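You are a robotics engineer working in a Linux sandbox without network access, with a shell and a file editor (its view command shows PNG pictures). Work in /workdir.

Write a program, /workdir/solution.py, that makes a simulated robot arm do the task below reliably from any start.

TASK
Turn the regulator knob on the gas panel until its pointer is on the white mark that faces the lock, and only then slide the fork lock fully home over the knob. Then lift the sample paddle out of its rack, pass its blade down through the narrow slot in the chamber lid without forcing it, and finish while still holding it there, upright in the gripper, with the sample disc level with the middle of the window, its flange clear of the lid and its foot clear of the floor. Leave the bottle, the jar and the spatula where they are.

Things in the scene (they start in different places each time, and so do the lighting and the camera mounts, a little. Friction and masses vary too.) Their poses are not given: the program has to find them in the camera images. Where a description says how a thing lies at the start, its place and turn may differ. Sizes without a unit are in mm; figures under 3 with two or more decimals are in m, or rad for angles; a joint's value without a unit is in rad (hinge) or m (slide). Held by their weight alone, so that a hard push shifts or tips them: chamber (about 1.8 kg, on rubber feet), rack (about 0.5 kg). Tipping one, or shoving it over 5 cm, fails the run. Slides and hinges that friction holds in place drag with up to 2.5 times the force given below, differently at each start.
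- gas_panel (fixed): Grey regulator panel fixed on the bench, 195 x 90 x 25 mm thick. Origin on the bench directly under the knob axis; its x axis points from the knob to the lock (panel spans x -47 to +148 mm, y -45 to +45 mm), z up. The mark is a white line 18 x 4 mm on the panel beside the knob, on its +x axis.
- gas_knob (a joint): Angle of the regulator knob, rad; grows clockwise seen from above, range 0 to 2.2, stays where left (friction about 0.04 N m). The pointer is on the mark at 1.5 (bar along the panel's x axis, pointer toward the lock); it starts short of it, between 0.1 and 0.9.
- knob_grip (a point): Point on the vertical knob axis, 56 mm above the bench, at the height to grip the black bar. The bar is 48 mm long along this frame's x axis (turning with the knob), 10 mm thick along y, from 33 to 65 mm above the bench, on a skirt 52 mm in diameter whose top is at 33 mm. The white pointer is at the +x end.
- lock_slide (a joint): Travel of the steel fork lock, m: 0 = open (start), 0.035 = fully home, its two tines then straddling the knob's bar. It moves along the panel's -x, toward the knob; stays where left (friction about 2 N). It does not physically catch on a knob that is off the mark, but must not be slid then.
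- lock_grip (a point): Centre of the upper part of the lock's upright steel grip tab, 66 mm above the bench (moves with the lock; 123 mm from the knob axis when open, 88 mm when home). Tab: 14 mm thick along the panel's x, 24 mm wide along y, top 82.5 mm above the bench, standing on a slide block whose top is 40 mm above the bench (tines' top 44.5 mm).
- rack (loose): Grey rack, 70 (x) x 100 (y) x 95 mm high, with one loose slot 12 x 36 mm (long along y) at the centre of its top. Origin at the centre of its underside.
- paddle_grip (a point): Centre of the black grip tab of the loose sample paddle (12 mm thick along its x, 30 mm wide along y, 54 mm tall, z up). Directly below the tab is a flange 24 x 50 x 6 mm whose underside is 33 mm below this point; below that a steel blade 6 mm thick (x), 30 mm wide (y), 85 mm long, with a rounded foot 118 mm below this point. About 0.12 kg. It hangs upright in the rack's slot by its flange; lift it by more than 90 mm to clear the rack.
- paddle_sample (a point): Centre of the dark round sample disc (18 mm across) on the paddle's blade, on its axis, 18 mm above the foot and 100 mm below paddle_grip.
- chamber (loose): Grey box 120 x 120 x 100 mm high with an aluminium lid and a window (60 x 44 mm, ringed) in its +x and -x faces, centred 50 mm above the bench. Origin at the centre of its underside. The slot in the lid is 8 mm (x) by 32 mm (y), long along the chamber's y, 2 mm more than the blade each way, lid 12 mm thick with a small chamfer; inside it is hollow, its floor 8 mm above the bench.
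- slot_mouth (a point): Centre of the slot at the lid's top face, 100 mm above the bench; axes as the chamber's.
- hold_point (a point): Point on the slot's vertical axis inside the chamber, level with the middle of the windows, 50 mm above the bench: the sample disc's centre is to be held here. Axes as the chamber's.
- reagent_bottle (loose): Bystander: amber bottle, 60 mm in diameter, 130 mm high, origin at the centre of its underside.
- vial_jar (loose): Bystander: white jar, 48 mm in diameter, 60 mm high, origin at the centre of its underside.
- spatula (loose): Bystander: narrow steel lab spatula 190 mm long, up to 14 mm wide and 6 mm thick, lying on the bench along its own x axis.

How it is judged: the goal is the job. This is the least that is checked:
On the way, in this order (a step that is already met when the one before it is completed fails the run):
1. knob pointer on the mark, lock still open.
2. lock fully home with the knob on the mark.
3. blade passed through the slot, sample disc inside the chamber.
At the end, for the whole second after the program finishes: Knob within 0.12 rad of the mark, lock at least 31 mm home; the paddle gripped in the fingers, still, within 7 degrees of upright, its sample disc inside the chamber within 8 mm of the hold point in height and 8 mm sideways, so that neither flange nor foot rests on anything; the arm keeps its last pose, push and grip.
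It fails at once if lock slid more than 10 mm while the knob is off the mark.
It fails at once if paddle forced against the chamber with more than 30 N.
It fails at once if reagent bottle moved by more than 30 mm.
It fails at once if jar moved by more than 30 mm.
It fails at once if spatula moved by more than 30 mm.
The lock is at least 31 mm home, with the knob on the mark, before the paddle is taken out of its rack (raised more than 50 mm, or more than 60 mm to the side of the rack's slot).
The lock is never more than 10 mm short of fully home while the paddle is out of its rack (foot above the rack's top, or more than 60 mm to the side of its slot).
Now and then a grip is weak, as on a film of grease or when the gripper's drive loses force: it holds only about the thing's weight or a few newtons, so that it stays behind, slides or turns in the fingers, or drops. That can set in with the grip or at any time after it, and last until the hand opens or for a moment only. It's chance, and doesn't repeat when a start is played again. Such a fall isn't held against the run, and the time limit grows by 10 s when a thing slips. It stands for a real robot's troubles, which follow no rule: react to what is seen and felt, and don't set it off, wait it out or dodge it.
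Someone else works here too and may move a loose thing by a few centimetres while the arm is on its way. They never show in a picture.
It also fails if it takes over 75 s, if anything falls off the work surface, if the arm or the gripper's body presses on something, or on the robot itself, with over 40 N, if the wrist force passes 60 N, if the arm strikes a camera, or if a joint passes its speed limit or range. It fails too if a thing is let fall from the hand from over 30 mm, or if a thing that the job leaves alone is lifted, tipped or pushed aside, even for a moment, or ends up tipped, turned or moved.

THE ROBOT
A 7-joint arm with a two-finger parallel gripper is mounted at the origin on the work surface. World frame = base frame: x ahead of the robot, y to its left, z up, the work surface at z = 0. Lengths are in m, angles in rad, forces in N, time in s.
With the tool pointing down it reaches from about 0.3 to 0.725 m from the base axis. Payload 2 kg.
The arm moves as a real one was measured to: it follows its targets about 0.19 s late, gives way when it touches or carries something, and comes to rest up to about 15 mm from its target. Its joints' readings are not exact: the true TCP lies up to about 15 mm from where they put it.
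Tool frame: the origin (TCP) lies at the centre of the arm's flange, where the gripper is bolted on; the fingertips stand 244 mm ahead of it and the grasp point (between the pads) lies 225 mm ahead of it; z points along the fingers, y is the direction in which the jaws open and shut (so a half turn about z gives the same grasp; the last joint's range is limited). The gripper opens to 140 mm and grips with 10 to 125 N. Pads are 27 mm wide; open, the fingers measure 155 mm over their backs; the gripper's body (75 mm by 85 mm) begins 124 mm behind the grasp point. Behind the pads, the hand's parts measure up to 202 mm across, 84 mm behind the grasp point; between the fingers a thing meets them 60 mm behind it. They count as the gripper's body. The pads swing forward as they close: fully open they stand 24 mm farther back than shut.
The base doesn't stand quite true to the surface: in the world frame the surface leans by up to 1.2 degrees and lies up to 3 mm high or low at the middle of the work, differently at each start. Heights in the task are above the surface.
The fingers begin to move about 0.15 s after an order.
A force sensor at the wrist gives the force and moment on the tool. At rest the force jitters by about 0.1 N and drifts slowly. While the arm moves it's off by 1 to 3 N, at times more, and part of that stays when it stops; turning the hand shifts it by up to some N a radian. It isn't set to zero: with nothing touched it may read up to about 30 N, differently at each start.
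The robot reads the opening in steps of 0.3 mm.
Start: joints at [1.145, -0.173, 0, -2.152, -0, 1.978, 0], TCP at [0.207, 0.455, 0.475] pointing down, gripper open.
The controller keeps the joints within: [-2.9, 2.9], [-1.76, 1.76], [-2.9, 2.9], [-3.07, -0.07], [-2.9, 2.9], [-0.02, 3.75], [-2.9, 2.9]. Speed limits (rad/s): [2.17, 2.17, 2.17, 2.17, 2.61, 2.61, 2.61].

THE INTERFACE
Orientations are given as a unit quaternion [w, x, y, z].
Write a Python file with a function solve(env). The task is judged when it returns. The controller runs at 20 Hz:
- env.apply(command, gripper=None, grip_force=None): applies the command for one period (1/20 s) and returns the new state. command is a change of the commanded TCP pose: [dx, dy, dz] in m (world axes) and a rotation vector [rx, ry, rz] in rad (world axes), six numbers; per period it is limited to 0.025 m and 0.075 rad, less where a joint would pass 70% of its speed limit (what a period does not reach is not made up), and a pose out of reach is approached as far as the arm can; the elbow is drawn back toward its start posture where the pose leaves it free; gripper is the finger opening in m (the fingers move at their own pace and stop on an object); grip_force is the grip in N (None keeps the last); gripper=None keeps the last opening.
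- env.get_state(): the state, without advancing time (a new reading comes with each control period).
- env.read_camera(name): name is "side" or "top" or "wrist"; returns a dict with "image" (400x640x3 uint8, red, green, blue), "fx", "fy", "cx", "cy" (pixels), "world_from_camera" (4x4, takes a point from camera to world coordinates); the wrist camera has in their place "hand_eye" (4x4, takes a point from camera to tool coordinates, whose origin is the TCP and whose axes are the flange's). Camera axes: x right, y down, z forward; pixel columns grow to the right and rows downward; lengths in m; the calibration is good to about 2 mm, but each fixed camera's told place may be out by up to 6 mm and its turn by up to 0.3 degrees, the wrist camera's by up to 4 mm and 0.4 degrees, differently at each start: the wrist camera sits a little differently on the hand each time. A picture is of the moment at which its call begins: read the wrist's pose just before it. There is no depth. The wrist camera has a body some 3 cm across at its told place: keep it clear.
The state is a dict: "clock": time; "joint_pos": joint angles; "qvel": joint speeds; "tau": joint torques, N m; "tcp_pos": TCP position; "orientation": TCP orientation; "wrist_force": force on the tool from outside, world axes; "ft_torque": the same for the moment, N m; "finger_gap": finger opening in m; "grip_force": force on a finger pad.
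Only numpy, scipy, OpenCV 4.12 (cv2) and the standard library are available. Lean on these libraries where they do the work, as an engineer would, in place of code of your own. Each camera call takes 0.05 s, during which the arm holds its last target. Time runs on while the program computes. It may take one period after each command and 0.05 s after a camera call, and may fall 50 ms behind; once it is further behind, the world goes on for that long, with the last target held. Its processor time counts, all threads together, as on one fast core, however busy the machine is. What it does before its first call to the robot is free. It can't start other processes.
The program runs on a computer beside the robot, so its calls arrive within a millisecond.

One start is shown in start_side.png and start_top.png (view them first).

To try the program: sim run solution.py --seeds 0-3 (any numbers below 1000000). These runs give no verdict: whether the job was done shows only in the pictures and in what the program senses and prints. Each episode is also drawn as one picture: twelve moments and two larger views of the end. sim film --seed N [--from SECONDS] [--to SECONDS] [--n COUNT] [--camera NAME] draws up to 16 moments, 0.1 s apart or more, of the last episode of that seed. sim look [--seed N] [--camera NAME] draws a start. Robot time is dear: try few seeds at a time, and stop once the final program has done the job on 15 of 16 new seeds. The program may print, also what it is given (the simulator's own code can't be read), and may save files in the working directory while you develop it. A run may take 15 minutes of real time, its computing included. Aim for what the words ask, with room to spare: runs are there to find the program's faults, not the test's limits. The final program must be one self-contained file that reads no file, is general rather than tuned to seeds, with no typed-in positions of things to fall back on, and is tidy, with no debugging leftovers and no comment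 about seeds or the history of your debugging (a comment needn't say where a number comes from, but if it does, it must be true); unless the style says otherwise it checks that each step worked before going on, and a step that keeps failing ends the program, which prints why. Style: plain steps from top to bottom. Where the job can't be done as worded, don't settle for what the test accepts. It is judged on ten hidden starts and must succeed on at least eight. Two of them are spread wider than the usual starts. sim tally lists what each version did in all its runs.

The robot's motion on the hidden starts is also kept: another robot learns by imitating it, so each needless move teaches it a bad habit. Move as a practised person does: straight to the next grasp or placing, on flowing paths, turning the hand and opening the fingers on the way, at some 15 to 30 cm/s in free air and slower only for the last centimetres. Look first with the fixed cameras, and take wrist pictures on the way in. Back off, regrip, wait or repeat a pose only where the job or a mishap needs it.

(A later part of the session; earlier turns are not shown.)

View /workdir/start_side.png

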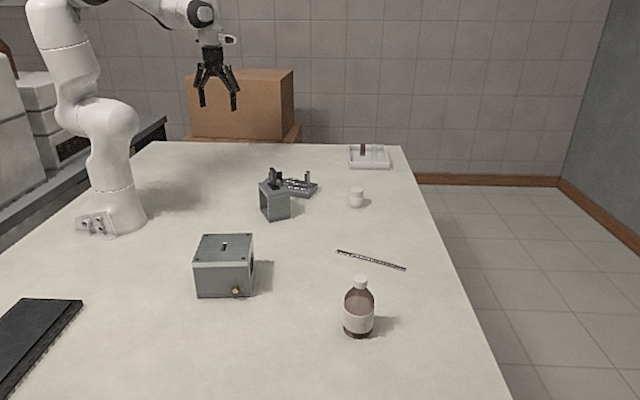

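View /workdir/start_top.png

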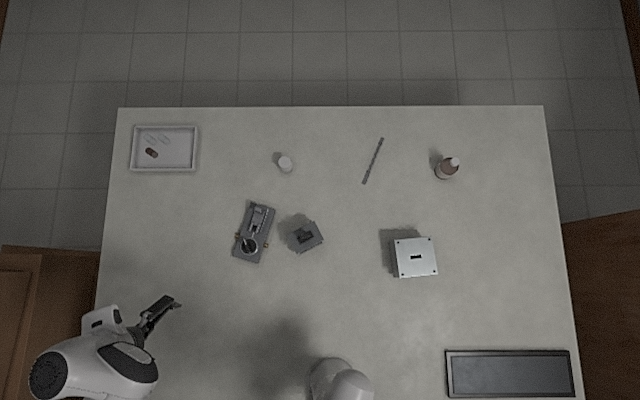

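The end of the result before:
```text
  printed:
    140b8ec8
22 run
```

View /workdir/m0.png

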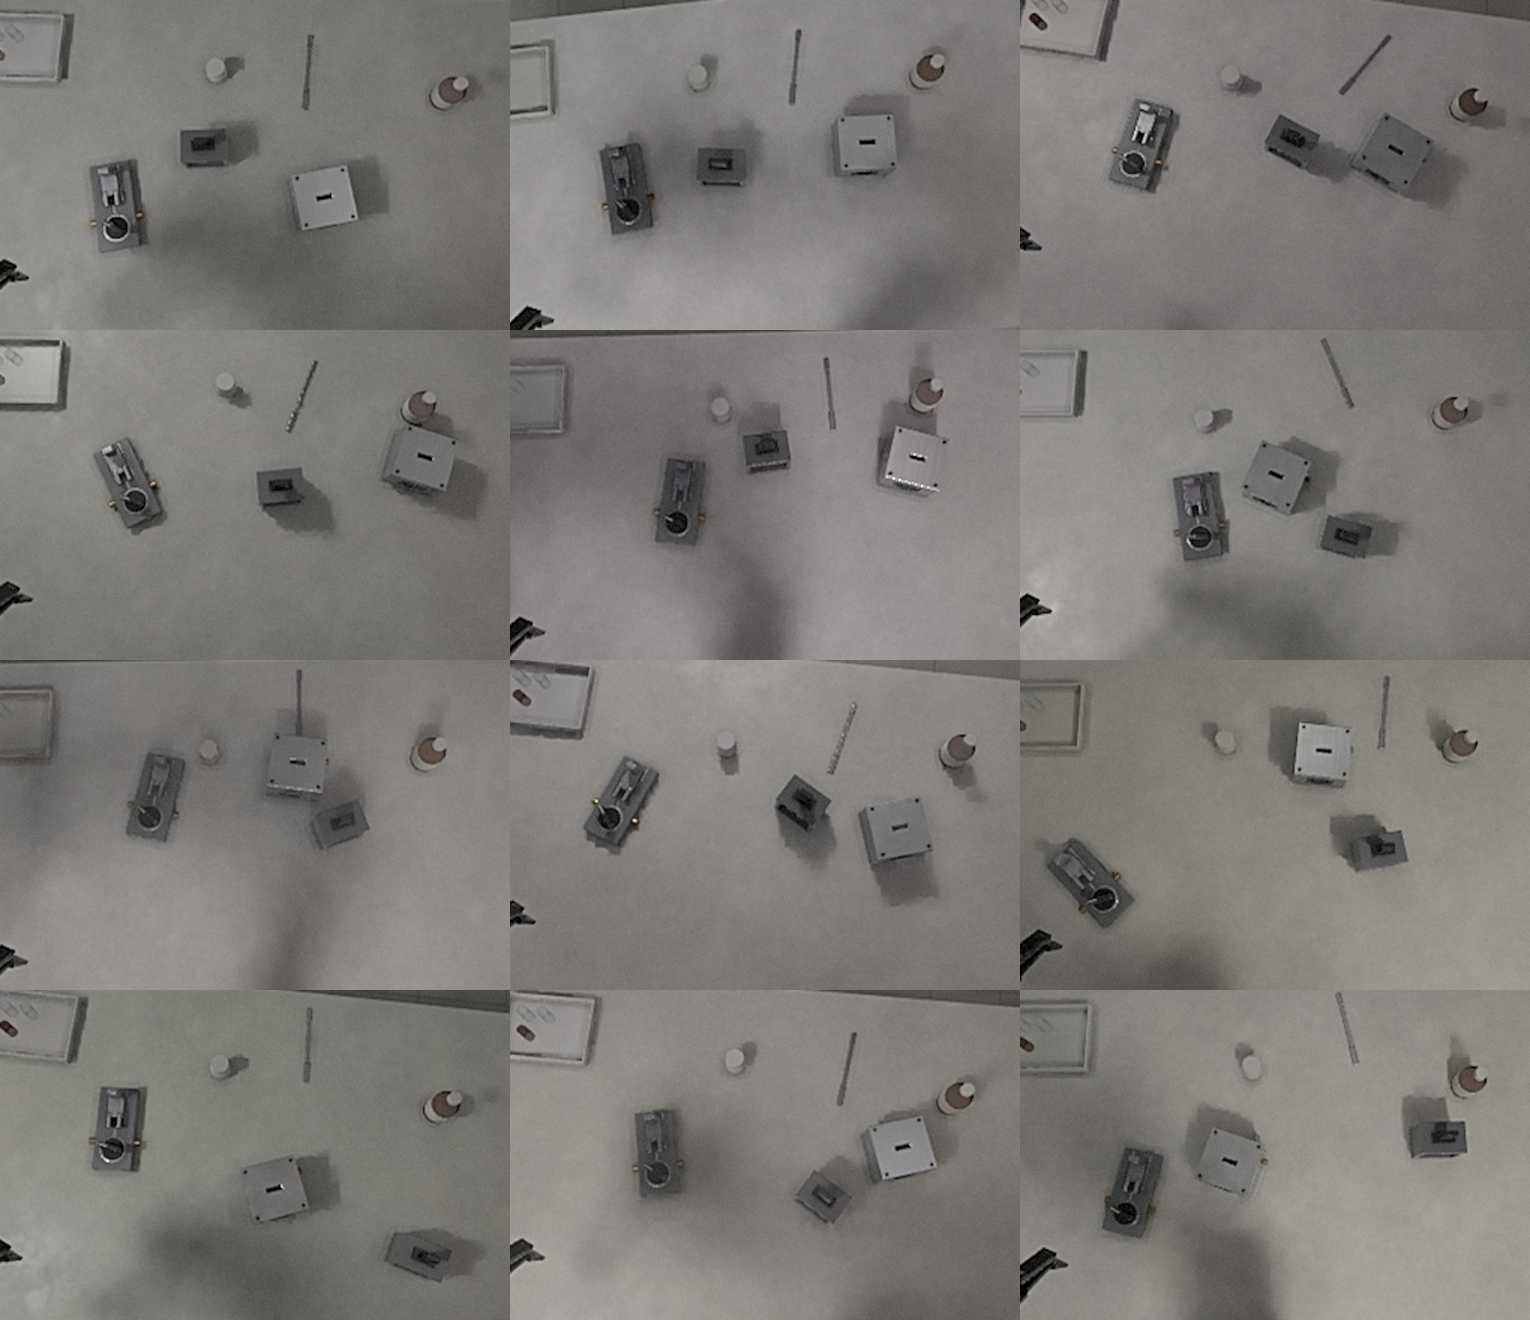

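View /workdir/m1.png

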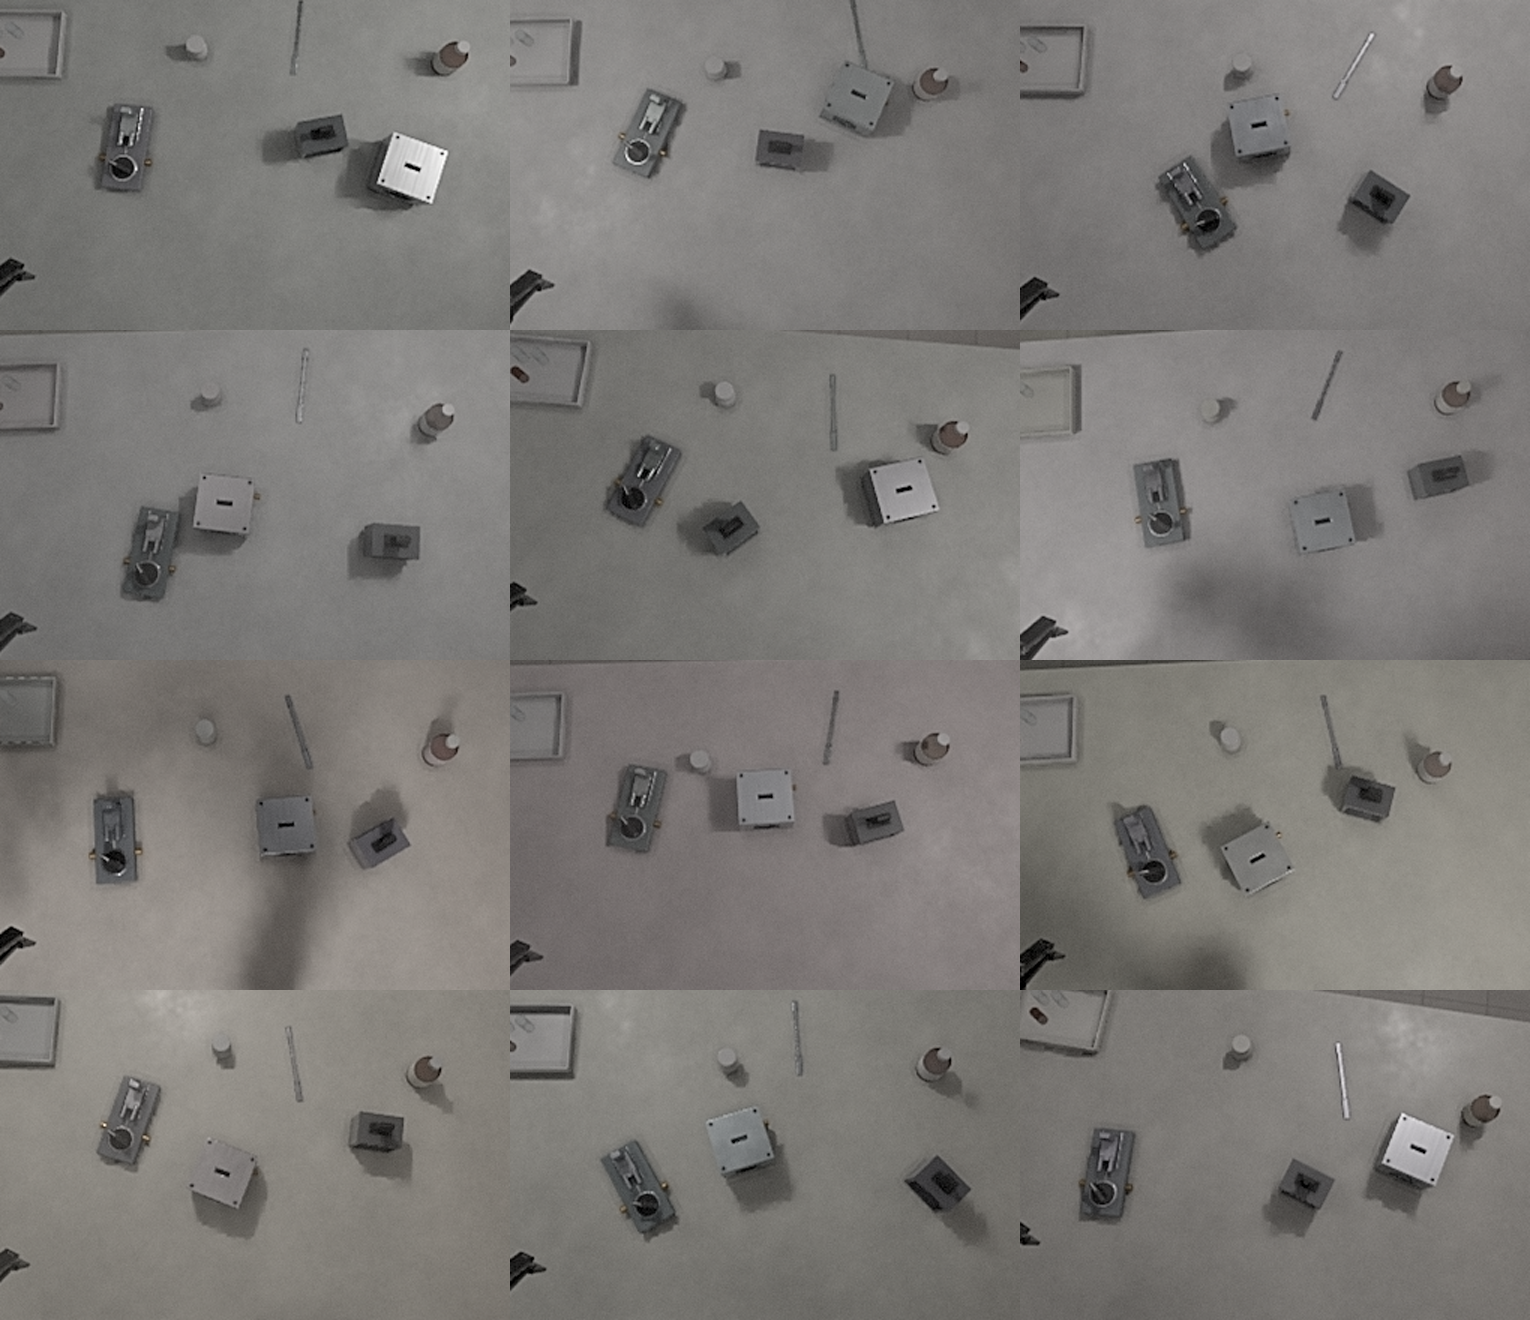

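```bash
cd /workdir; cat > dev.py <<'E'
import pickle,cv2,numpy as np
np.set_printoptions(precision=4,suppress=True,linewidth=160)
def L(s): return pickle.load(open(f'data/start{s}.pkl','rb'))
def ortho(c,z,x0=.25,x1=.85,y0=-.5,y1=.5,r=.001):
    K=np.array([[c['fx'],0,c['cx']],[0,c['fy'],c['cy']],[0,0,1]])
    P=K@np.linalg.inv(c['world_from_camera'])[:3]
    A=np.array([[0,-r,x1],[-r,0,y1],[0,0,z],[0,0,1]])
    return cv2.warpPerspective(c['image'],P@A,(int((y1-y0)/r),int((x1-x0)/r)),flags=cv2.INTER_CUBIC|cv2.WARP_INVERSE_MAP)
E
python3 - <<'E'
from dev import *
d=L(0)
cv2.imwrite('a.png',np.vstack([ortho(d['top'],.03),ortho(d['top'],.1)])[...,::-1])
ims=[L(s)['wrist']['image'][...,::-1] for s in range(6)]
cv2.imwrite('b.png',np.vstack([np.hstack(ims[i*2:i*2+2]) for i in range(3)]))
for s in range(5): print(L(s)['wrist']['hand_eye'][:3,3],L(s)['wrist']['fx'],L(s)['state']['tcp_pos'])
E
```

View /workdir/a.png

View /workdir/b.png

```text
[-0.0715  0.0245  0.0193] 433.8346728586878 [0.2066 0.4554 0.4758]
[-0.0715  0.0245  0.0193] 433.8346728586878 [0.2066 0.4554 0.4758]
[-0.0715  0.0245  0.0193] 433.8346728586878 [0.2067 0.4554 0.4758]
[-0.0715  0.0245  0.0193] 433.8346728586878 [0.2067 0.4553 0.4758]
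[-0.0715  0.0245  0.0193] 433.8346728586878 [0.2066 0.4554 0.4758]
```

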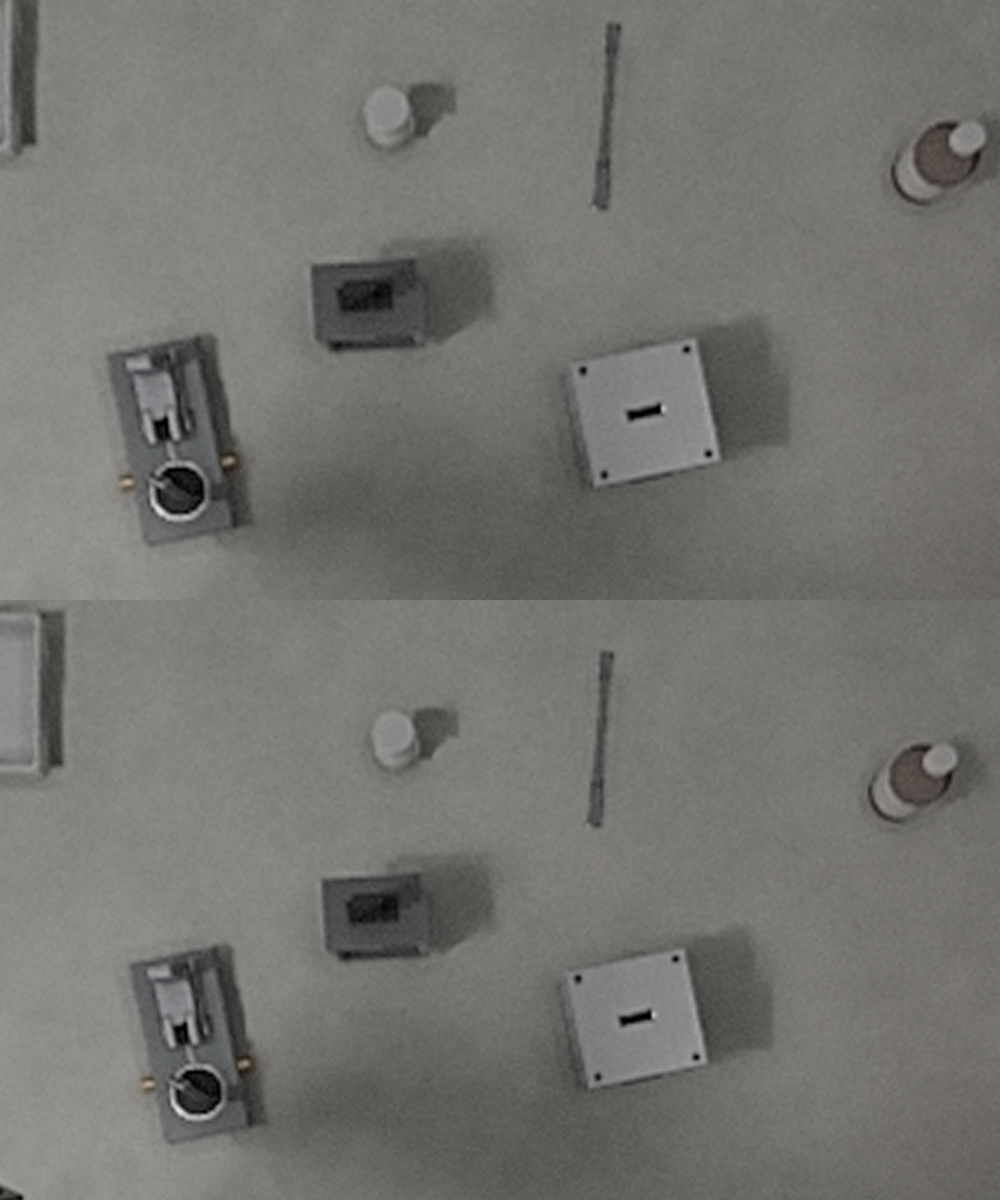

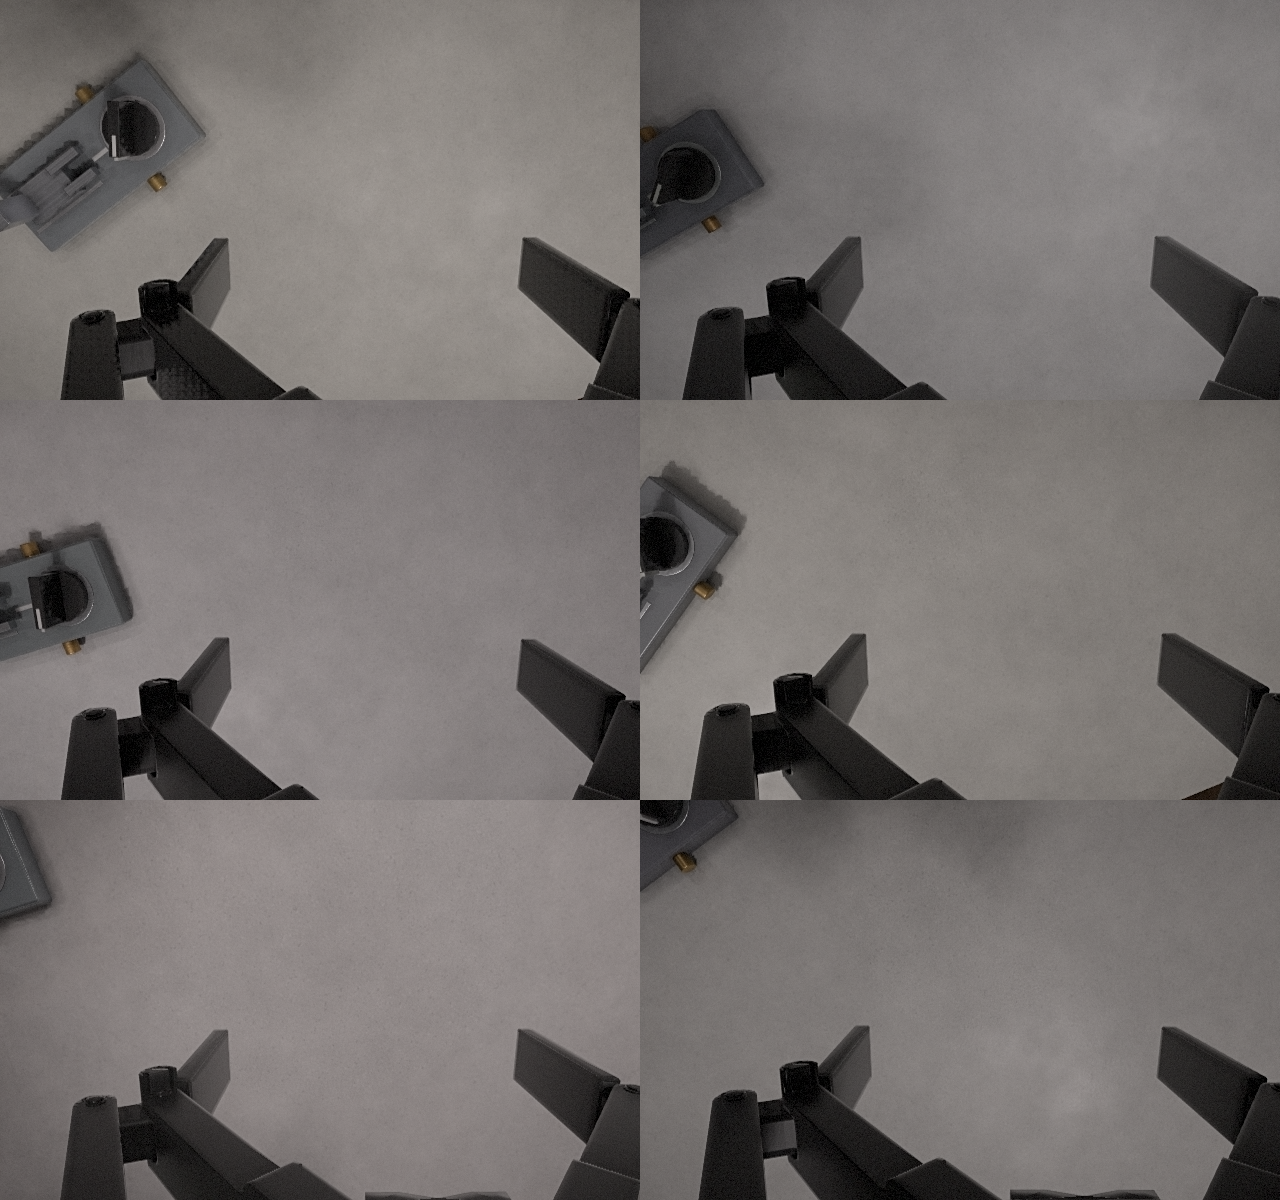

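```bash
cd /workdir; cat > probe1.py <<'E'
import numpy as np, pickle
from scipy.spatial.transform import Rotation as Ro
def Rd(y): return Ro.from_euler('z',y)*Ro.from_euler('x',np.pi)
def solve(env):
    s=env.get_state(); log=[]; pics=[]
    c=dict(p=s['tcp_pos'].copy(),R=Ro.from_quat(s['orientation'],scalar_first=True))
    def step(p,R,g=None):
        s=env.apply(np.r_[p-c['p'],(R*c['R'].inv()).as_rotvec()],g); c['p']=p;c['R']=R
        log.append((p,R.as_matrix(),s))
    def go(p,y,T,g=None,w=.7):
        p=np.array(p)+[0,0,.225];p0=c['p'];R0=c['R'];rv=(Rd(y)*R0.inv()).as_rotvec()
        n=int(T*20)
        for i in range(1,n+1):
            u=i/n;u=u*u*(3-2*u); step(p0+(p-p0)*u,Ro.from_rotvec(rv*u)*R0,g)
        for i in range(int(w*20)): step(c['p'],c['R'])
        s=env.get_state(); pics.append((s,env.read_camera('wrist')))
    go([.359,.319,.18],1.0,1.2,.05)
    go([.359,.319,.11],1.0,.7)
    go([.359,.319,.11],.17,1)
    go([.48,.34,.13],.17,1)
    go([.48,.34,.25],.17,.8)
    go([.54,.127,.25],.05,1.2)
    go([.54,.127,.20],.05,.7)
    go([.54,.127,.20],1.62,2)
    go([.54,.127,.26],1.62,.7,.012)
    go([.432,-.136,.26],1.76,1.5,w=1.5)
    go([.432,-.136,.22],1.76,.7)
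    for d in [(.002,0),(.004,0),(.002,0),(0,0),(0,.002),(0,.004),(0,.002),(0,0)]:
        go([.432+d[0],-.136+d[1],.22],1.76,.2,w=.6)
    go([.432,-.136,.16],1.76,1.5)
    pickle.dump((log,pics),open('/workdir/data/p1.pkl','wb'))
E
sim run probe1.py --seeds 0
python3 - <<'E'
from dev import *
from scipy.spatial.transform import Rotation as Ro
log,pics=pickle.load(open('data/p1.pkl','rb'))
ims=[p[1]['image'][...,::-1] for p in pics]
ims=[ims[i] for i in (0,1,2,3,4,5,6,7,8,9,10,19)]
cv2.imwrite('b.png',np.vstack([np.hstack(ims[i*3:i*3+3]) for i in range(4)]))
for p,R,s in log[::4]:
    print('%.2f'%s['clock'],p,((s['tcp_pos']-p)*1000).round(1),((Ro.from_quat(s['orientation'],scalar_first=True)*Ro.from_matrix(R).inv()).as_rotvec()*1000).round(1),(s['wrist_force']-log[0][2]['wrist_force']).round(1),round(s['finger_gap'],4))
E
```

View /workdir/b.png

```text
seed 0: ran (30.9 s)
  peaks (forces smoothed over 0.04 s; joint_speed as a share of its limit): {'wrist_N': 1.6, 'joint_speed': 0.45}
seed 0 drawn, picture: /workdir/pics/film_25_0.png
1 run
0.05 [0.2074 0.4547 0.4755] [-0.8  0.7  0.4] [ 0.  -0.   0.7] [0. 0. 0.] 0.14
0.25 [0.2237 0.4401 0.4679] [-15.1  14.3   7.7] [ 0.   0.6 11.9] [-0.7  0.7 -0.2] 0.1176
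0.45 [0.2549 0.4122 0.4534] [-28.4  30.7  15. ] [-8.4  9.6 17. ] [-0.5  0.9  1.2] 0.0676
0.65 [0.2923 0.3787 0.436 ] [-29.4  37.9  15.7] [-10.9  16.   18.1] [-0.6  2.3  0.2] 0.0499
0.85 [0.3277 0.347  0.4196] [-24.5  34.2  13.7] [-10.1  17.8  13.8] [ 0.9 -1.7  0. ] 0.0499
1.05 [0.3525 0.3249 0.408 ] [-16.3  21.7  10.8] [-5.4 17.6  4. ] [ 0.8 -0.2 -0.1] 0.0499
1.25 [0.359 0.319 0.405] [-2.8  3.9  5.5] [ -0.6  17.3 -11.3] [ 0.8 -1.  -0.3] 0.0499
1.45 [0.359 0.319 0.405] [ 2.1 -1.6  2.9] [ -0.7  17.2 -16.2] [ 0.5 -0.1 -0.3] 0.0499
1.65 [0.359 0.319 0.405] [ 0.9 -0.1  3. ] [ -1.4  15.9 -12.5] [0.5 0.6 0.1] 0.0499
1.85 [0.359 0.319 0.405] [0.5 0.2 3.2] [ -2.6  14.4 -11.7] [ 0.8  0.4 -0.4] 0.0499
2.10 [0.359  0.319  0.3967] [ 0.7 -0.  11.5] [ -3.7  12.6 -12.8] [ 0.5  0.3 -0. ] 0.0499
2.30 [0.359 0.319 0.37 ] [ 0.8 -0.1 30. ] [ -0.9   6.2 -12.3] [0.1 1.1 1.4] 0.0499
2.50 [0.359  0.319  0.3433] [ 0.5 -0.4 30.4] [ -3.    1.1 -10.6] [-0.2 -0.2 -0.6] 0.0499
2.70 [0.359 0.319 0.335] [ 0.4 -0.5 10.3] [-11.6   1.5  -8.6] [ 0.1  0.7 -2. ] 0.0499
2.90 [0.359 0.319 0.335] [ 1.1  0.  -0.2] [-18.3   4.4  -7.9] [ 0.7 -0.3 -0.6] 0.0499
3.10 [0.359 0.319 0.335] [ 1.2 -0.  -0.1] [-18.    3.4  -7.7] [ 0.7  0.3 -0.2] 0.0499
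3.30 [0.359 0.319 0.335] [ 1.3 -0.  -0.1] [-18.3   3.   -7.5] [ 0.6 -0.  -0.3] 0.0499
3.55 [0.359 0.319 0.335] [ 1.3 -0.1 -0.1] [-18.5   3.1  42.8] [ 0.5 -0.1 -0.3] 0.0499
3.75 [0.359 0.319 0.335] [ 2.3 -1.2 -0.1] [-17.5   5.  173.8] [ 0.5  0.  -0.7] 0.0499
3.95 [0.359 0.319 0.335] [ 2.6 -1.5 -0. ] [-17.4   5.5 242.5] [ 0.8  0.2 -0.6] 0.0499
4.15 [0.359 0.319 0.335] [ 2.2 -1.1 -0. ] [-17.7   5.1 235.9] [ 1.8 -1.4 -0.5] 0.0499
4.35 [0.359 0.319 0.335] [ 2.1 -1.   0. ] [-18.2   4.1 151.6] [ 1.8 -2.1 -1.1] 0.0499
4.55 [0.359 0.319 0.335] [ 2.2 -1.1  0. ] [-18.5   3.   48. ] [ 2.5 -1.1 -0.3] 0.0499
4.75 [0.359 0.319 0.335] [ 2.3 -1.2  0. ] [-18.1   3.1  24.5] [ 1.9 -2.   0.2] 0.0499
4.95 [0.359 0.319 0.335] [ 2.4 -1.3  0. ] [-17.9   3.3  20.4] [ 2.  -1.5 -0.3] 0.0499
5.20 [0.3599 0.3192 0.3351] [ 1.5 -1.5 -0.1] [-17.8   3.3  19.6] [ 1.7 -1.7 -0.4] 0.0499
5.40 [0.3779 0.3223 0.3381] [-15.6  -5.2  -2.8] [-17.3   2.7  17.5] [ 1.  -1.3 -1.2] 0.0499
5.60 [0.4105 0.3279 0.3435] [-35.8  -9.9  -2.3] [ -7.3 -10.1   3.4] [ 0.9 -1.7  0.4] 0.0499
5.80 [0.4459 0.3341 0.3494] [-41.6 -11.3  -0.6] [  4.4 -28.4  -3.2] [ 2.6 -2.1  0.5] 0.0499
6.00 [0.4726 0.3387 0.3538] [-33.  -11.    0.3] [  3.5 -30.4  -5.9] [ 3.8 -0.8  1. ] 0.0499
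6.20 [0.48  0.34  0.355] [-12.9  -7.    1.3] [  0.8 -29.   -6.8] [ 2.9 -1.9  0.7] 0.0499
6.40 [0.48  0.34  0.355] [-2.6 -3.4 -0.4] [ -2.1 -27.   -6.6] [ 2.5 -1.7 -0.4] 0.0499
6.60 [0.48  0.34  0.355] [-1.7 -2.7 -1.2] [ -3.5 -25.6  -6.5] [ 2.  -1.8  0.1] 0.0499
6.80 [0.48  0.34  0.355] [-1.7 -2.6 -1. ] [ -3.4 -25.6  -6.3] [ 2.  -1.6  0.2] 0.0499
7.05 [0.48   0.34   0.3661] [ -1.8  -2.3 -11.9] [ -3.2 -24.9  -5.9] [ 2.  -1.9 -0.1] 0.0499
7.25 [0.48   0.34   0.4038] [  0.5  -0.8 -40.9] [ -7.6 -17.9  -6.3] [ 1.9 -1.4 -2.6] 0.0499
7.45 [0.48   0.34   0.4472] [  3.4   1.2 -49.4] [ -9.1 -12.8  -7.2] [ 1.8 -0.  -0.8] 0.0499
7.65 [0.48   0.34   0.4737] [  2.8   0.7 -28.3] [ -3.9 -15.9  -7.9] [ 1.  -2.4  0.4] 0.0499
7.85 [0.48  0.34  0.475] [ 1.1 -0.3 -1.5] [  2.4 -22.3  -7.9] [ 2.6 -1.7  1.8] 0.0499
8.05 [0.48  0.34  0.475] [ 0.9 -0.3  0.3] [  2.4 -21.8  -7.7] [ 2.3 -1.4 -0.3] 0.0499
8.25 [0.48  0.34  0.475] [ 0.9 -0.4  0.3] [  2.3 -21.2  -7.7] [ 2.4 -1.8  0.2] 0.0499
8.50 [0.4803 0.3389 0.475 ] [0.6 0.7 0.3] [  2.4 -21.   -7.1] [ 2.5 -1.5 -0. ] 0.0499
8.70 [0.4867 0.3161 0.475 ] [-4.5 21.5  0.2] [  1.9 -20.4   3. ] [ 1.6 -1.5  0.2] 0.0499
8.90 [0.499  0.2726 0.475 ] [-5.8 46.3 -1.8] [ -2.1 -16.6  14.4] [ 1.9 -1.6 -0.6] 0.0499
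9.10 [0.5137 0.2202 0.475 ] [-2.6 53.5 -3.7] [-8.6 -9.6 16.9] [ 1.2 -2.  -0.4] 0.0499
9.30 [0.5277 0.1708 0.475 ] [-0.6 46.5 -2.4] [-10.1  -5.2  12.8] [ 2.  -2.9 -1.2] 0.0499
9.50 [0.5374 0.1362 0.475 ] [ 1.3 30.4 -1.2] [-9.2 -2.7  4.4] [ 1.6 -2.6  0.3] 0.0499
9.70 [0.54  0.127 0.475] [ 6.   6.6 -1.2] [-9.  -1.3 -8.3] [ 2.9 -3.2 -0.4] 0.0499
9.90 [0.54  0.127 0.475] [ 7.7 -1.1 -1.5] [ -9.2  -0.6 -12.3] [ 2.2 -2.3 -0.1] 0.0499
10.10 [0.54  0.127 0.475] [ 7.1  1.6 -1.5] [-9.1 -0.4 -7.3] [ 2.4 -1.9  0.1] 0.0499
10.30 [0.54  0.127 0.475] [ 7.   2.2 -1.5] [-8.9 -0.4 -6.1] [ 2.5 -2.2  0.1] 0.0499
10.55 [0.54   0.127  0.4691] [7.1 1.6 4.3] [-8.8 -0.1 -7.1] [ 2.6 -1.9  0.3] 0.0499
10.75 [0.54  0.127 0.45 ] [ 5.4  1.3 18.1] [-10.5   7.7  -7. ] [ 1.9 -2.8  1.2] 0.0499
10.95 [0.54   0.127  0.4309] [ 2.8  0.7 21. ] [-10.4   7.2  -6.7] [ 3.2 -2.8 -0.3] 0.0499
11.15 [0.54  0.127 0.425] [1.5 0.4 7.7] [-12.1   9.4  -6.6] [ 1.4 -2.  -1.3] 0.0499
11.35 [0.54  0.127 0.425] [1.4 0.4 0.5] [-13.5  12.9  -6.6] [ 1.8 -2.1 -0.8] 0.0499
11.55 [0.54  0.127 0.425] [1.6 0.4 0.6] [-13.   12.1  -6.6] [ 2.2 -1.9 -0.3] 0.0499
11.75 [0.54  0.127 0.425] [1.6 0.3 0.6] [-12.8  12.   -6.6] [ 2.1 -2.3 -0.3] 0.0499
12.00 [0.54  0.127 0.425] [1.6 0.4 0.6] [-12.7  12.  -31.4] [ 2.2 -2.2 -0.4] 0.0499
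12.20 [0.54  0.127 0.425] [1.5 0.6 0.6] [-12.9  11.6 -98.3] [ 2.4 -2.3  0.2] 0.0499
12.40 [0.54  0.127 0.425] [1.5 0.6 0.6] [ -13.    11.3 -158.7] [ 1.1 -1.3 -0.8] 0.0499
12.60 [0.54  0.127 0.425] [1.6 0.5 0.6] [ -13.    10.9 -202.8] [ 2.4 -0.2  0.5] 0.0499
12.80 [0.54  0.127 0.425] [1.6 0.5 0.6] [ -12.8   10.6 -228.8] [ 1.  -0.2 -0.2] 0.0499
13.00 [0.54  0.127 0.425] [1.6 0.4 0.6] [ -12.6   10.4 -236.5] [ 1.2 -1.2  0.1] 0.0499
13.20 [0.54  0.127 0.425] [1.7 0.4 0.6] [ -12.3   10.5 -225.8] [0.  0.  0.6] 0.0499
13.40 [0.54  0.127 0.425] [1.7 0.4 0.6] [ -12.    10.7 -196.7] [-0.3  0.3 -0.2] 0.0499
13.60 [0.54  0.127 0.425] [1.7 0.3 0.6] [ -11.5   11.  -149.1] [-1.   0.3 -0.8] 0.0499
13.80 [0.54  0.127 0.425] [1.7 0.3 0.6] [-11.   11.4 -83.2] [-1.8 -0.7  0.6] 0.0499
14.00 [0.54  0.127 0.425] [1.7 0.3 0.6] [-10.6  11.7 -25.3] [-1.9  0.6  0.5] 0.0499
14.20 [0.54  0.127 0.425] [1.7 0.5 0.6] [-10.5  11.8 -12.7] [-1.7  0.4  0.1] 0.0499
14.40 [0.54  0.127 0.425] [1.6 0.6 0.6] [-10.4  11.9 -10.5] [-1.7  0.1 -0.1] 0.0499
14.65 [0.54   0.127  0.4259] [ 1.6  0.5 -0.3] [-10.3  11.9 -10.1] [-1.9  0.1 -0. ] 0.0499
14.85 [0.54   0.127  0.4425] [  1.7   0.5 -16.7] [-10.2  11.5 -10.1] [-2.2 -0.  -0.7] 0.0278
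15.05 [0.54   0.127  0.4675] [  3.4   1.  -31. ] [-6.1 -4.4 -9.9] [-2.1 -0.7  0. ] 0.012
15.25 [0.54   0.127  0.4841] [  3.4   1.  -22.3] [ -4.  -11.  -10.1] [-1.2  0.7 -0.1] 0.012
15.45 [0.54  0.127 0.485] [ 2.3  0.7 -4.2] [ -1.9 -17.9 -10.2] [-1.2  0.6  1.2] 0.012
15.65 [0.54  0.127 0.485] [ 2.1  0.7 -2.4] [ -1.8 -18.4 -10.2] [-1.2 -0.4 -0.4] 0.012
15.85 [0.54  0.127 0.485] [ 2.   0.7 -2.5] [ -1.9 -18.  -10.2] [-1.5  0.2 -0. ] 0.012
16.10 [0.5396 0.1261 0.485 ] [ 2.4  1.6 -2.5] [ -1.9 -17.9 -10.6] [-1.2  0.2 -0. ] 0.012
16.30 [0.532  0.1075 0.485 ] [10.3 18.5 -2.6] [ -2.2 -16.7 -18.2] [-1.6  0.2 -0.3] 0.012
16.50 [0.5167 0.0702 0.485 ] [24.6 39.4 -3.6] [ -3.4 -11.2 -26.8] [-0.9  1.5  0.2] 0.012
16.70 [0.4967 0.0216 0.485 ] [34.  47.8 -3.9] [ -1.5  -2.9 -36.6] [-2.4  1.8 -0.4] 0.012
16.90 [ 0.4753 -0.0306  0.485 ] [36.3 47.2 -2.3] [  4.8   1.4 -43.6] [ 0.5  0.4 -0. ] 0.012
17.10 [ 0.4553 -0.0792  0.485 ] [32.9 41.2 -1.2] [  6.2   1.9 -44.3] [-0.6 -0.1  1.3] 0.012
17.30 [ 0.44   -0.1165  0.485 ] [25.8 30.1 -1.1] [  7.5   0.9 -39.5] [-3.9  0.  -0.1] 0.012
17.50 [ 0.4324 -0.1351  0.485 ] [16.2 13.5 -1.2] [  9.2  -1.  -29.7] [-2.3 -0.4 -0.3] 0.012
17.70 [ 0.432 -0.136  0.485] [ 8.2 -1.2 -1.2] [ 11.   -2.2 -19.6] [-3.2 -0.6 -0. ] 0.012
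17.90 [ 0.432 -0.136  0.485] [ 7.4 -1.7 -1.5] [  9.3  -1.1 -14.5] [-2.1  0.6 -0.2] 0.012
18.10 [ 0.432 -0.136  0.485] [ 7.5 -0.  -1.4] [  4.5   0.  -11.5] [-1.9  0.1  0.1] 0.012
18.30 [ 0.432 -0.136  0.485] [ 7.1 -0.3 -1.2] [  0.2   0.9 -10.4] [-1.4 -0.3  0.1] 0.012
18.50 [ 0.432 -0.136  0.485] [ 6.8 -0.6 -1.1] [-3.9  1.8 -9.6] [-2.1 -0.5  0.1] 0.012
18.70 [ 0.432 -0.136  0.485] [ 6.5 -0.7 -1. ] [-7.7  2.7 -8.6] [-1.7 -0.2 -0.1] 0.012
18.90 [ 0.432 -0.136  0.485] [ 6.3 -0.8 -0.9] [-11.2   3.5  -7.8] [-1.8 -0.2 -0.2] 0.012
19.15 [ 0.432  -0.136   0.4844] [ 6.1 -0.9 -0.2] [-15.    4.5  -6.9] [-1.6 -0.4 -0.1] 0.012
19.35 [ 0.432  -0.136   0.4733] [ 5.5 -0.8  9.8] [-14.9   7.1  -6.7] [-1.9 -0.6 -0.7] 0.012
19.55 [ 0.432  -0.136   0.4567] [ 3.2 -0.1 17.8] [-12.   14.7  -6.2] [-1.8 -0.1 -0.2] 0.012
19.75 [ 0.432  -0.136   0.4456] [ 1.6  0.4 13.2] [-11.6  14.6  -5.7] [-2.8 -0.4  0. ] 0.012
19.95 [ 0.432 -0.136  0.445] [1.3 0.5 2.1] [-11.   18.6  -5.5] [-2.3 -0.7 -0.2] 0.012
20.15 [ 0.432 -0.136  0.445] [1.4 0.5 0.9] [-10.7  19.3  -5.6] [-1.8 -0.1  0.4] 0.012
20.35 [ 0.432 -0.136  0.445] [1.4 0.5 1.1] [-10.7  18.9  -5.7] [-2.   0.1  0.1] 0.012
20.60 [ 0.4323 -0.136   0.445 ] [1.1 0.5 1.2] [-10.6  18.7  -5.7] [-1.8 -0.   0.2] 0.012
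20.80 [ 0.434 -0.136  0.445] [-0.5  0.6  1.3] [-10.6  17.8  -5.7] [-2.  -0.1  0.2] 0.012
21.00 [ 0.434 -0.136  0.445] [-0.3  1.   1.5] [-10.8  16.8  -5.6] [-2.3 -0.1  0.2] 0.012
21.20 [ 0.434 -0.136  0.445] [-0.3  1.   1.5] [-10.8  16.7  -5.6] [-2.1  0.1  0.2] 0.012
21.45 [ 0.4343 -0.136   0.445 ] [-0.7  1.   1.6] [-10.8  16.6  -5.7] [-1.9  0.   0.2] 0.012
21.65 [ 0.436 -0.136  0.445] [-2.2  1.1  1.5] [-10.8  15.9  -5.7] [-2.1  0.5  0.1] 0.012
21.85 [ 0.436 -0.136  0.445] [-1.7  1.4  0.9] [-10.9  15.8  -5.6] [-1.6  0.2  0.3] 0.012
22.05 [ 0.436 -0.136  0.445] [-1.6  1.4  0.7] [-10.8  16.1  -5.6] [-2.1  0.2  0.2] 0.012
22.30 [ 0.4357 -0.136   0.445 ] [-1.3  1.4  0.7] [-10.8  16.   -5.7] [-2.1  0.3  0.1] 0.012
22.50 [ 0.434 -0.136  0.445] [0.3 1.2 0.7] [-10.9  16.1  -5.7] [-2.   0.2  0.1] 0.012
22.70 [ 0.434 -0.136  0.445] [0.2 0.8 0.8] [-10.9  16.1  -5.8] [-2.   0.2 -0.1] 0.012
22.90 [ 0.434 -0.136  0.445] [0.2 0.8 0.8] [-10.9  16.   -5.7] [-1.9  0.1 -0.1] 0.012
23.15 [ 0.4337 -0.136   0.445 ] [0.5 0.8 0.8] [-10.9  16.   -5.7] [-1.9  0.1 -0.1] 0.012
23.35 [ 0.432 -0.136  0.445] [2.1 0.6 0.8] [-11.   16.   -5.7] [-1.8  0.2 -0.1] 0.012
23.55 [ 0.432 -0.136  0.445] [2.  0.2 0.8] [-11.   16.   -5.8] [-1.9  0.1  0.1] 0.012
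23.75 [ 0.432 -0.136  0.445] [2.  0.2 0.8] [-11.   16.   -5.8] [-2.3  0.1 -0.1] 0.012
24.00 [ 0.432  -0.1357  0.445 ] [ 2.  -0.1  0.9] [-11.   16.   -5.7] [-2.1 -0.1 -0.1] 0.012
24.20 [ 0.432 -0.134  0.445] [ 2.2 -1.2  0.9] [-10.7  15.9  -5.2] [-1.8 -0.2  0.1] 0.012
24.40 [ 0.432 -0.134  0.445] [2.5 0.  0.9] [-10.7  15.8  -3.2] [-1.8 -0.3 -0. ] 0.012
24.60 [ 0.432 -0.134  0.445] [2.6 0.1 0.9] [-10.7  15.8  -3.5] [-1.8 -0.2  0.3] 0.012
24.85 [ 0.432  -0.1337  0.445 ] [ 2.5 -0.4  0.9] [-10.7  15.8  -4.2] [-2.1 -0.3  0.1] 0.012
25.05 [ 0.432 -0.132  0.445] [ 2.7 -1.5  0.9] [-10.5  15.7  -3.6] [-1.8 -0.4 -0.1] 0.012
25.25 [ 0.432 -0.132  0.445] [ 3.1 -0.3  0.9] [-10.4  15.7  -1.4] [-1.8 -0.5 -0.1] 0.012
25.45 [ 0.432 -0.132  0.445] [ 3.1 -0.2  0.9] [-10.4  15.7  -1.6] [-2.  -0.2 -0.1] 0.012
25.70 [ 0.432  -0.1323  0.445 ] [ 3.  -0.   0.9] [-10.4  15.7  -2.1] [-2.1 -0.3  0.2] 0.012
25.90 [ 0.432 -0.134  0.445] [2.9 1.2 0.9] [-10.4  15.7  -3.1] [-2.2  0.1 -0. ] 0.012
26.10 [ 0.432 -0.134  0.445] [2.6 0.2 0.9] [-10.4  15.7  -5.5] [-2.  -0.3  0.7] 0.012
26.30 [ 0.432 -0.134  0.445] [ 2.5 -0.   0.9] [-10.4  15.7  -5.8] [-1.9 -0.1  0. ] 0.012
26.55 [ 0.432  -0.1343  0.445 ] [2.5 0.4 0.9] [-10.7  15.8  -5.7] [-2.  -0.5 -0. ] 0.012
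26.75 [ 0.432 -0.136  0.445] [2.4 1.6 0.9] [-10.7  15.8  -5.6] [-2.  -0.5  0. ] 0.012
26.95 [ 0.432 -0.136  0.445] [2.  0.4 0.9] [-10.6  15.8  -5.9] [-2.2 -0.5 -0. ] 0.012
27.15 [ 0.432 -0.136  0.445] [2.  0.2 0.9] [-10.6  15.8  -5.9] [-2.  -0.3  0.1] 0.012
27.40 [ 0.432  -0.136   0.4448] [2.  0.2 1.1] [-10.8  15.9  -5.8] [-1.8 -0.4 -0. ] 0.012
27.60 [ 0.432  -0.136   0.4406] [1.9 0.2 5.3] [-10.8  16.   -5.7] [-1.9 -0.3  0.2] 0.012
27.80 [ 0.432 -0.136  0.432] [ 1.4  0.4 11. ] [-10.7  15.8  -5.7] [-2.   0.2  0.4] 0.012
28.00 [ 0.432 -0.136  0.421] [ 1.1  0.6 13.5] [-10.9  14.8  -5.4] [-1.9 -0.   0.4] 0.012
28.20 [ 0.432 -0.136  0.409] [ 1.2  0.6 13.8] [-10.8  15.   -5.1] [-2.6 -0.  -0.5] 0.012
28.40 [ 0.432 -0.136  0.398] [ 1.3  0.6 12.7] [-10.7  15.3  -4.9] [-2.2 -0.3  0.6] 0.012
28.60 [ 0.432  -0.136   0.3894] [ 1.4  0.6 10.2] [-10.5  15.9  -4.7] [-1.6 -0.1 -1.1] 0.012
28.80 [ 0.432  -0.136   0.3852] [1.4 0.5 6.1] [-10.2  16.8  -4.5] [-2.  -0.2  0.2] 0.012
29.00 [ 0.432 -0.136  0.385] [1.5 0.5 2.3] [-9.9 18.  -4.5] [-1.6 -0.2  0.3] 0.012
29.20 [ 0.432 -0.136  0.385] [1.5 0.5 2. ] [-10.   18.   -4.5] [-2.  -0.4  0.2] 0.012
29.40 [ 0.432 -0.136  0.385] [1.5 0.5 2. ] [-10.   18.   -4.6] [-2.  -0.3  0.1] 0.012
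```

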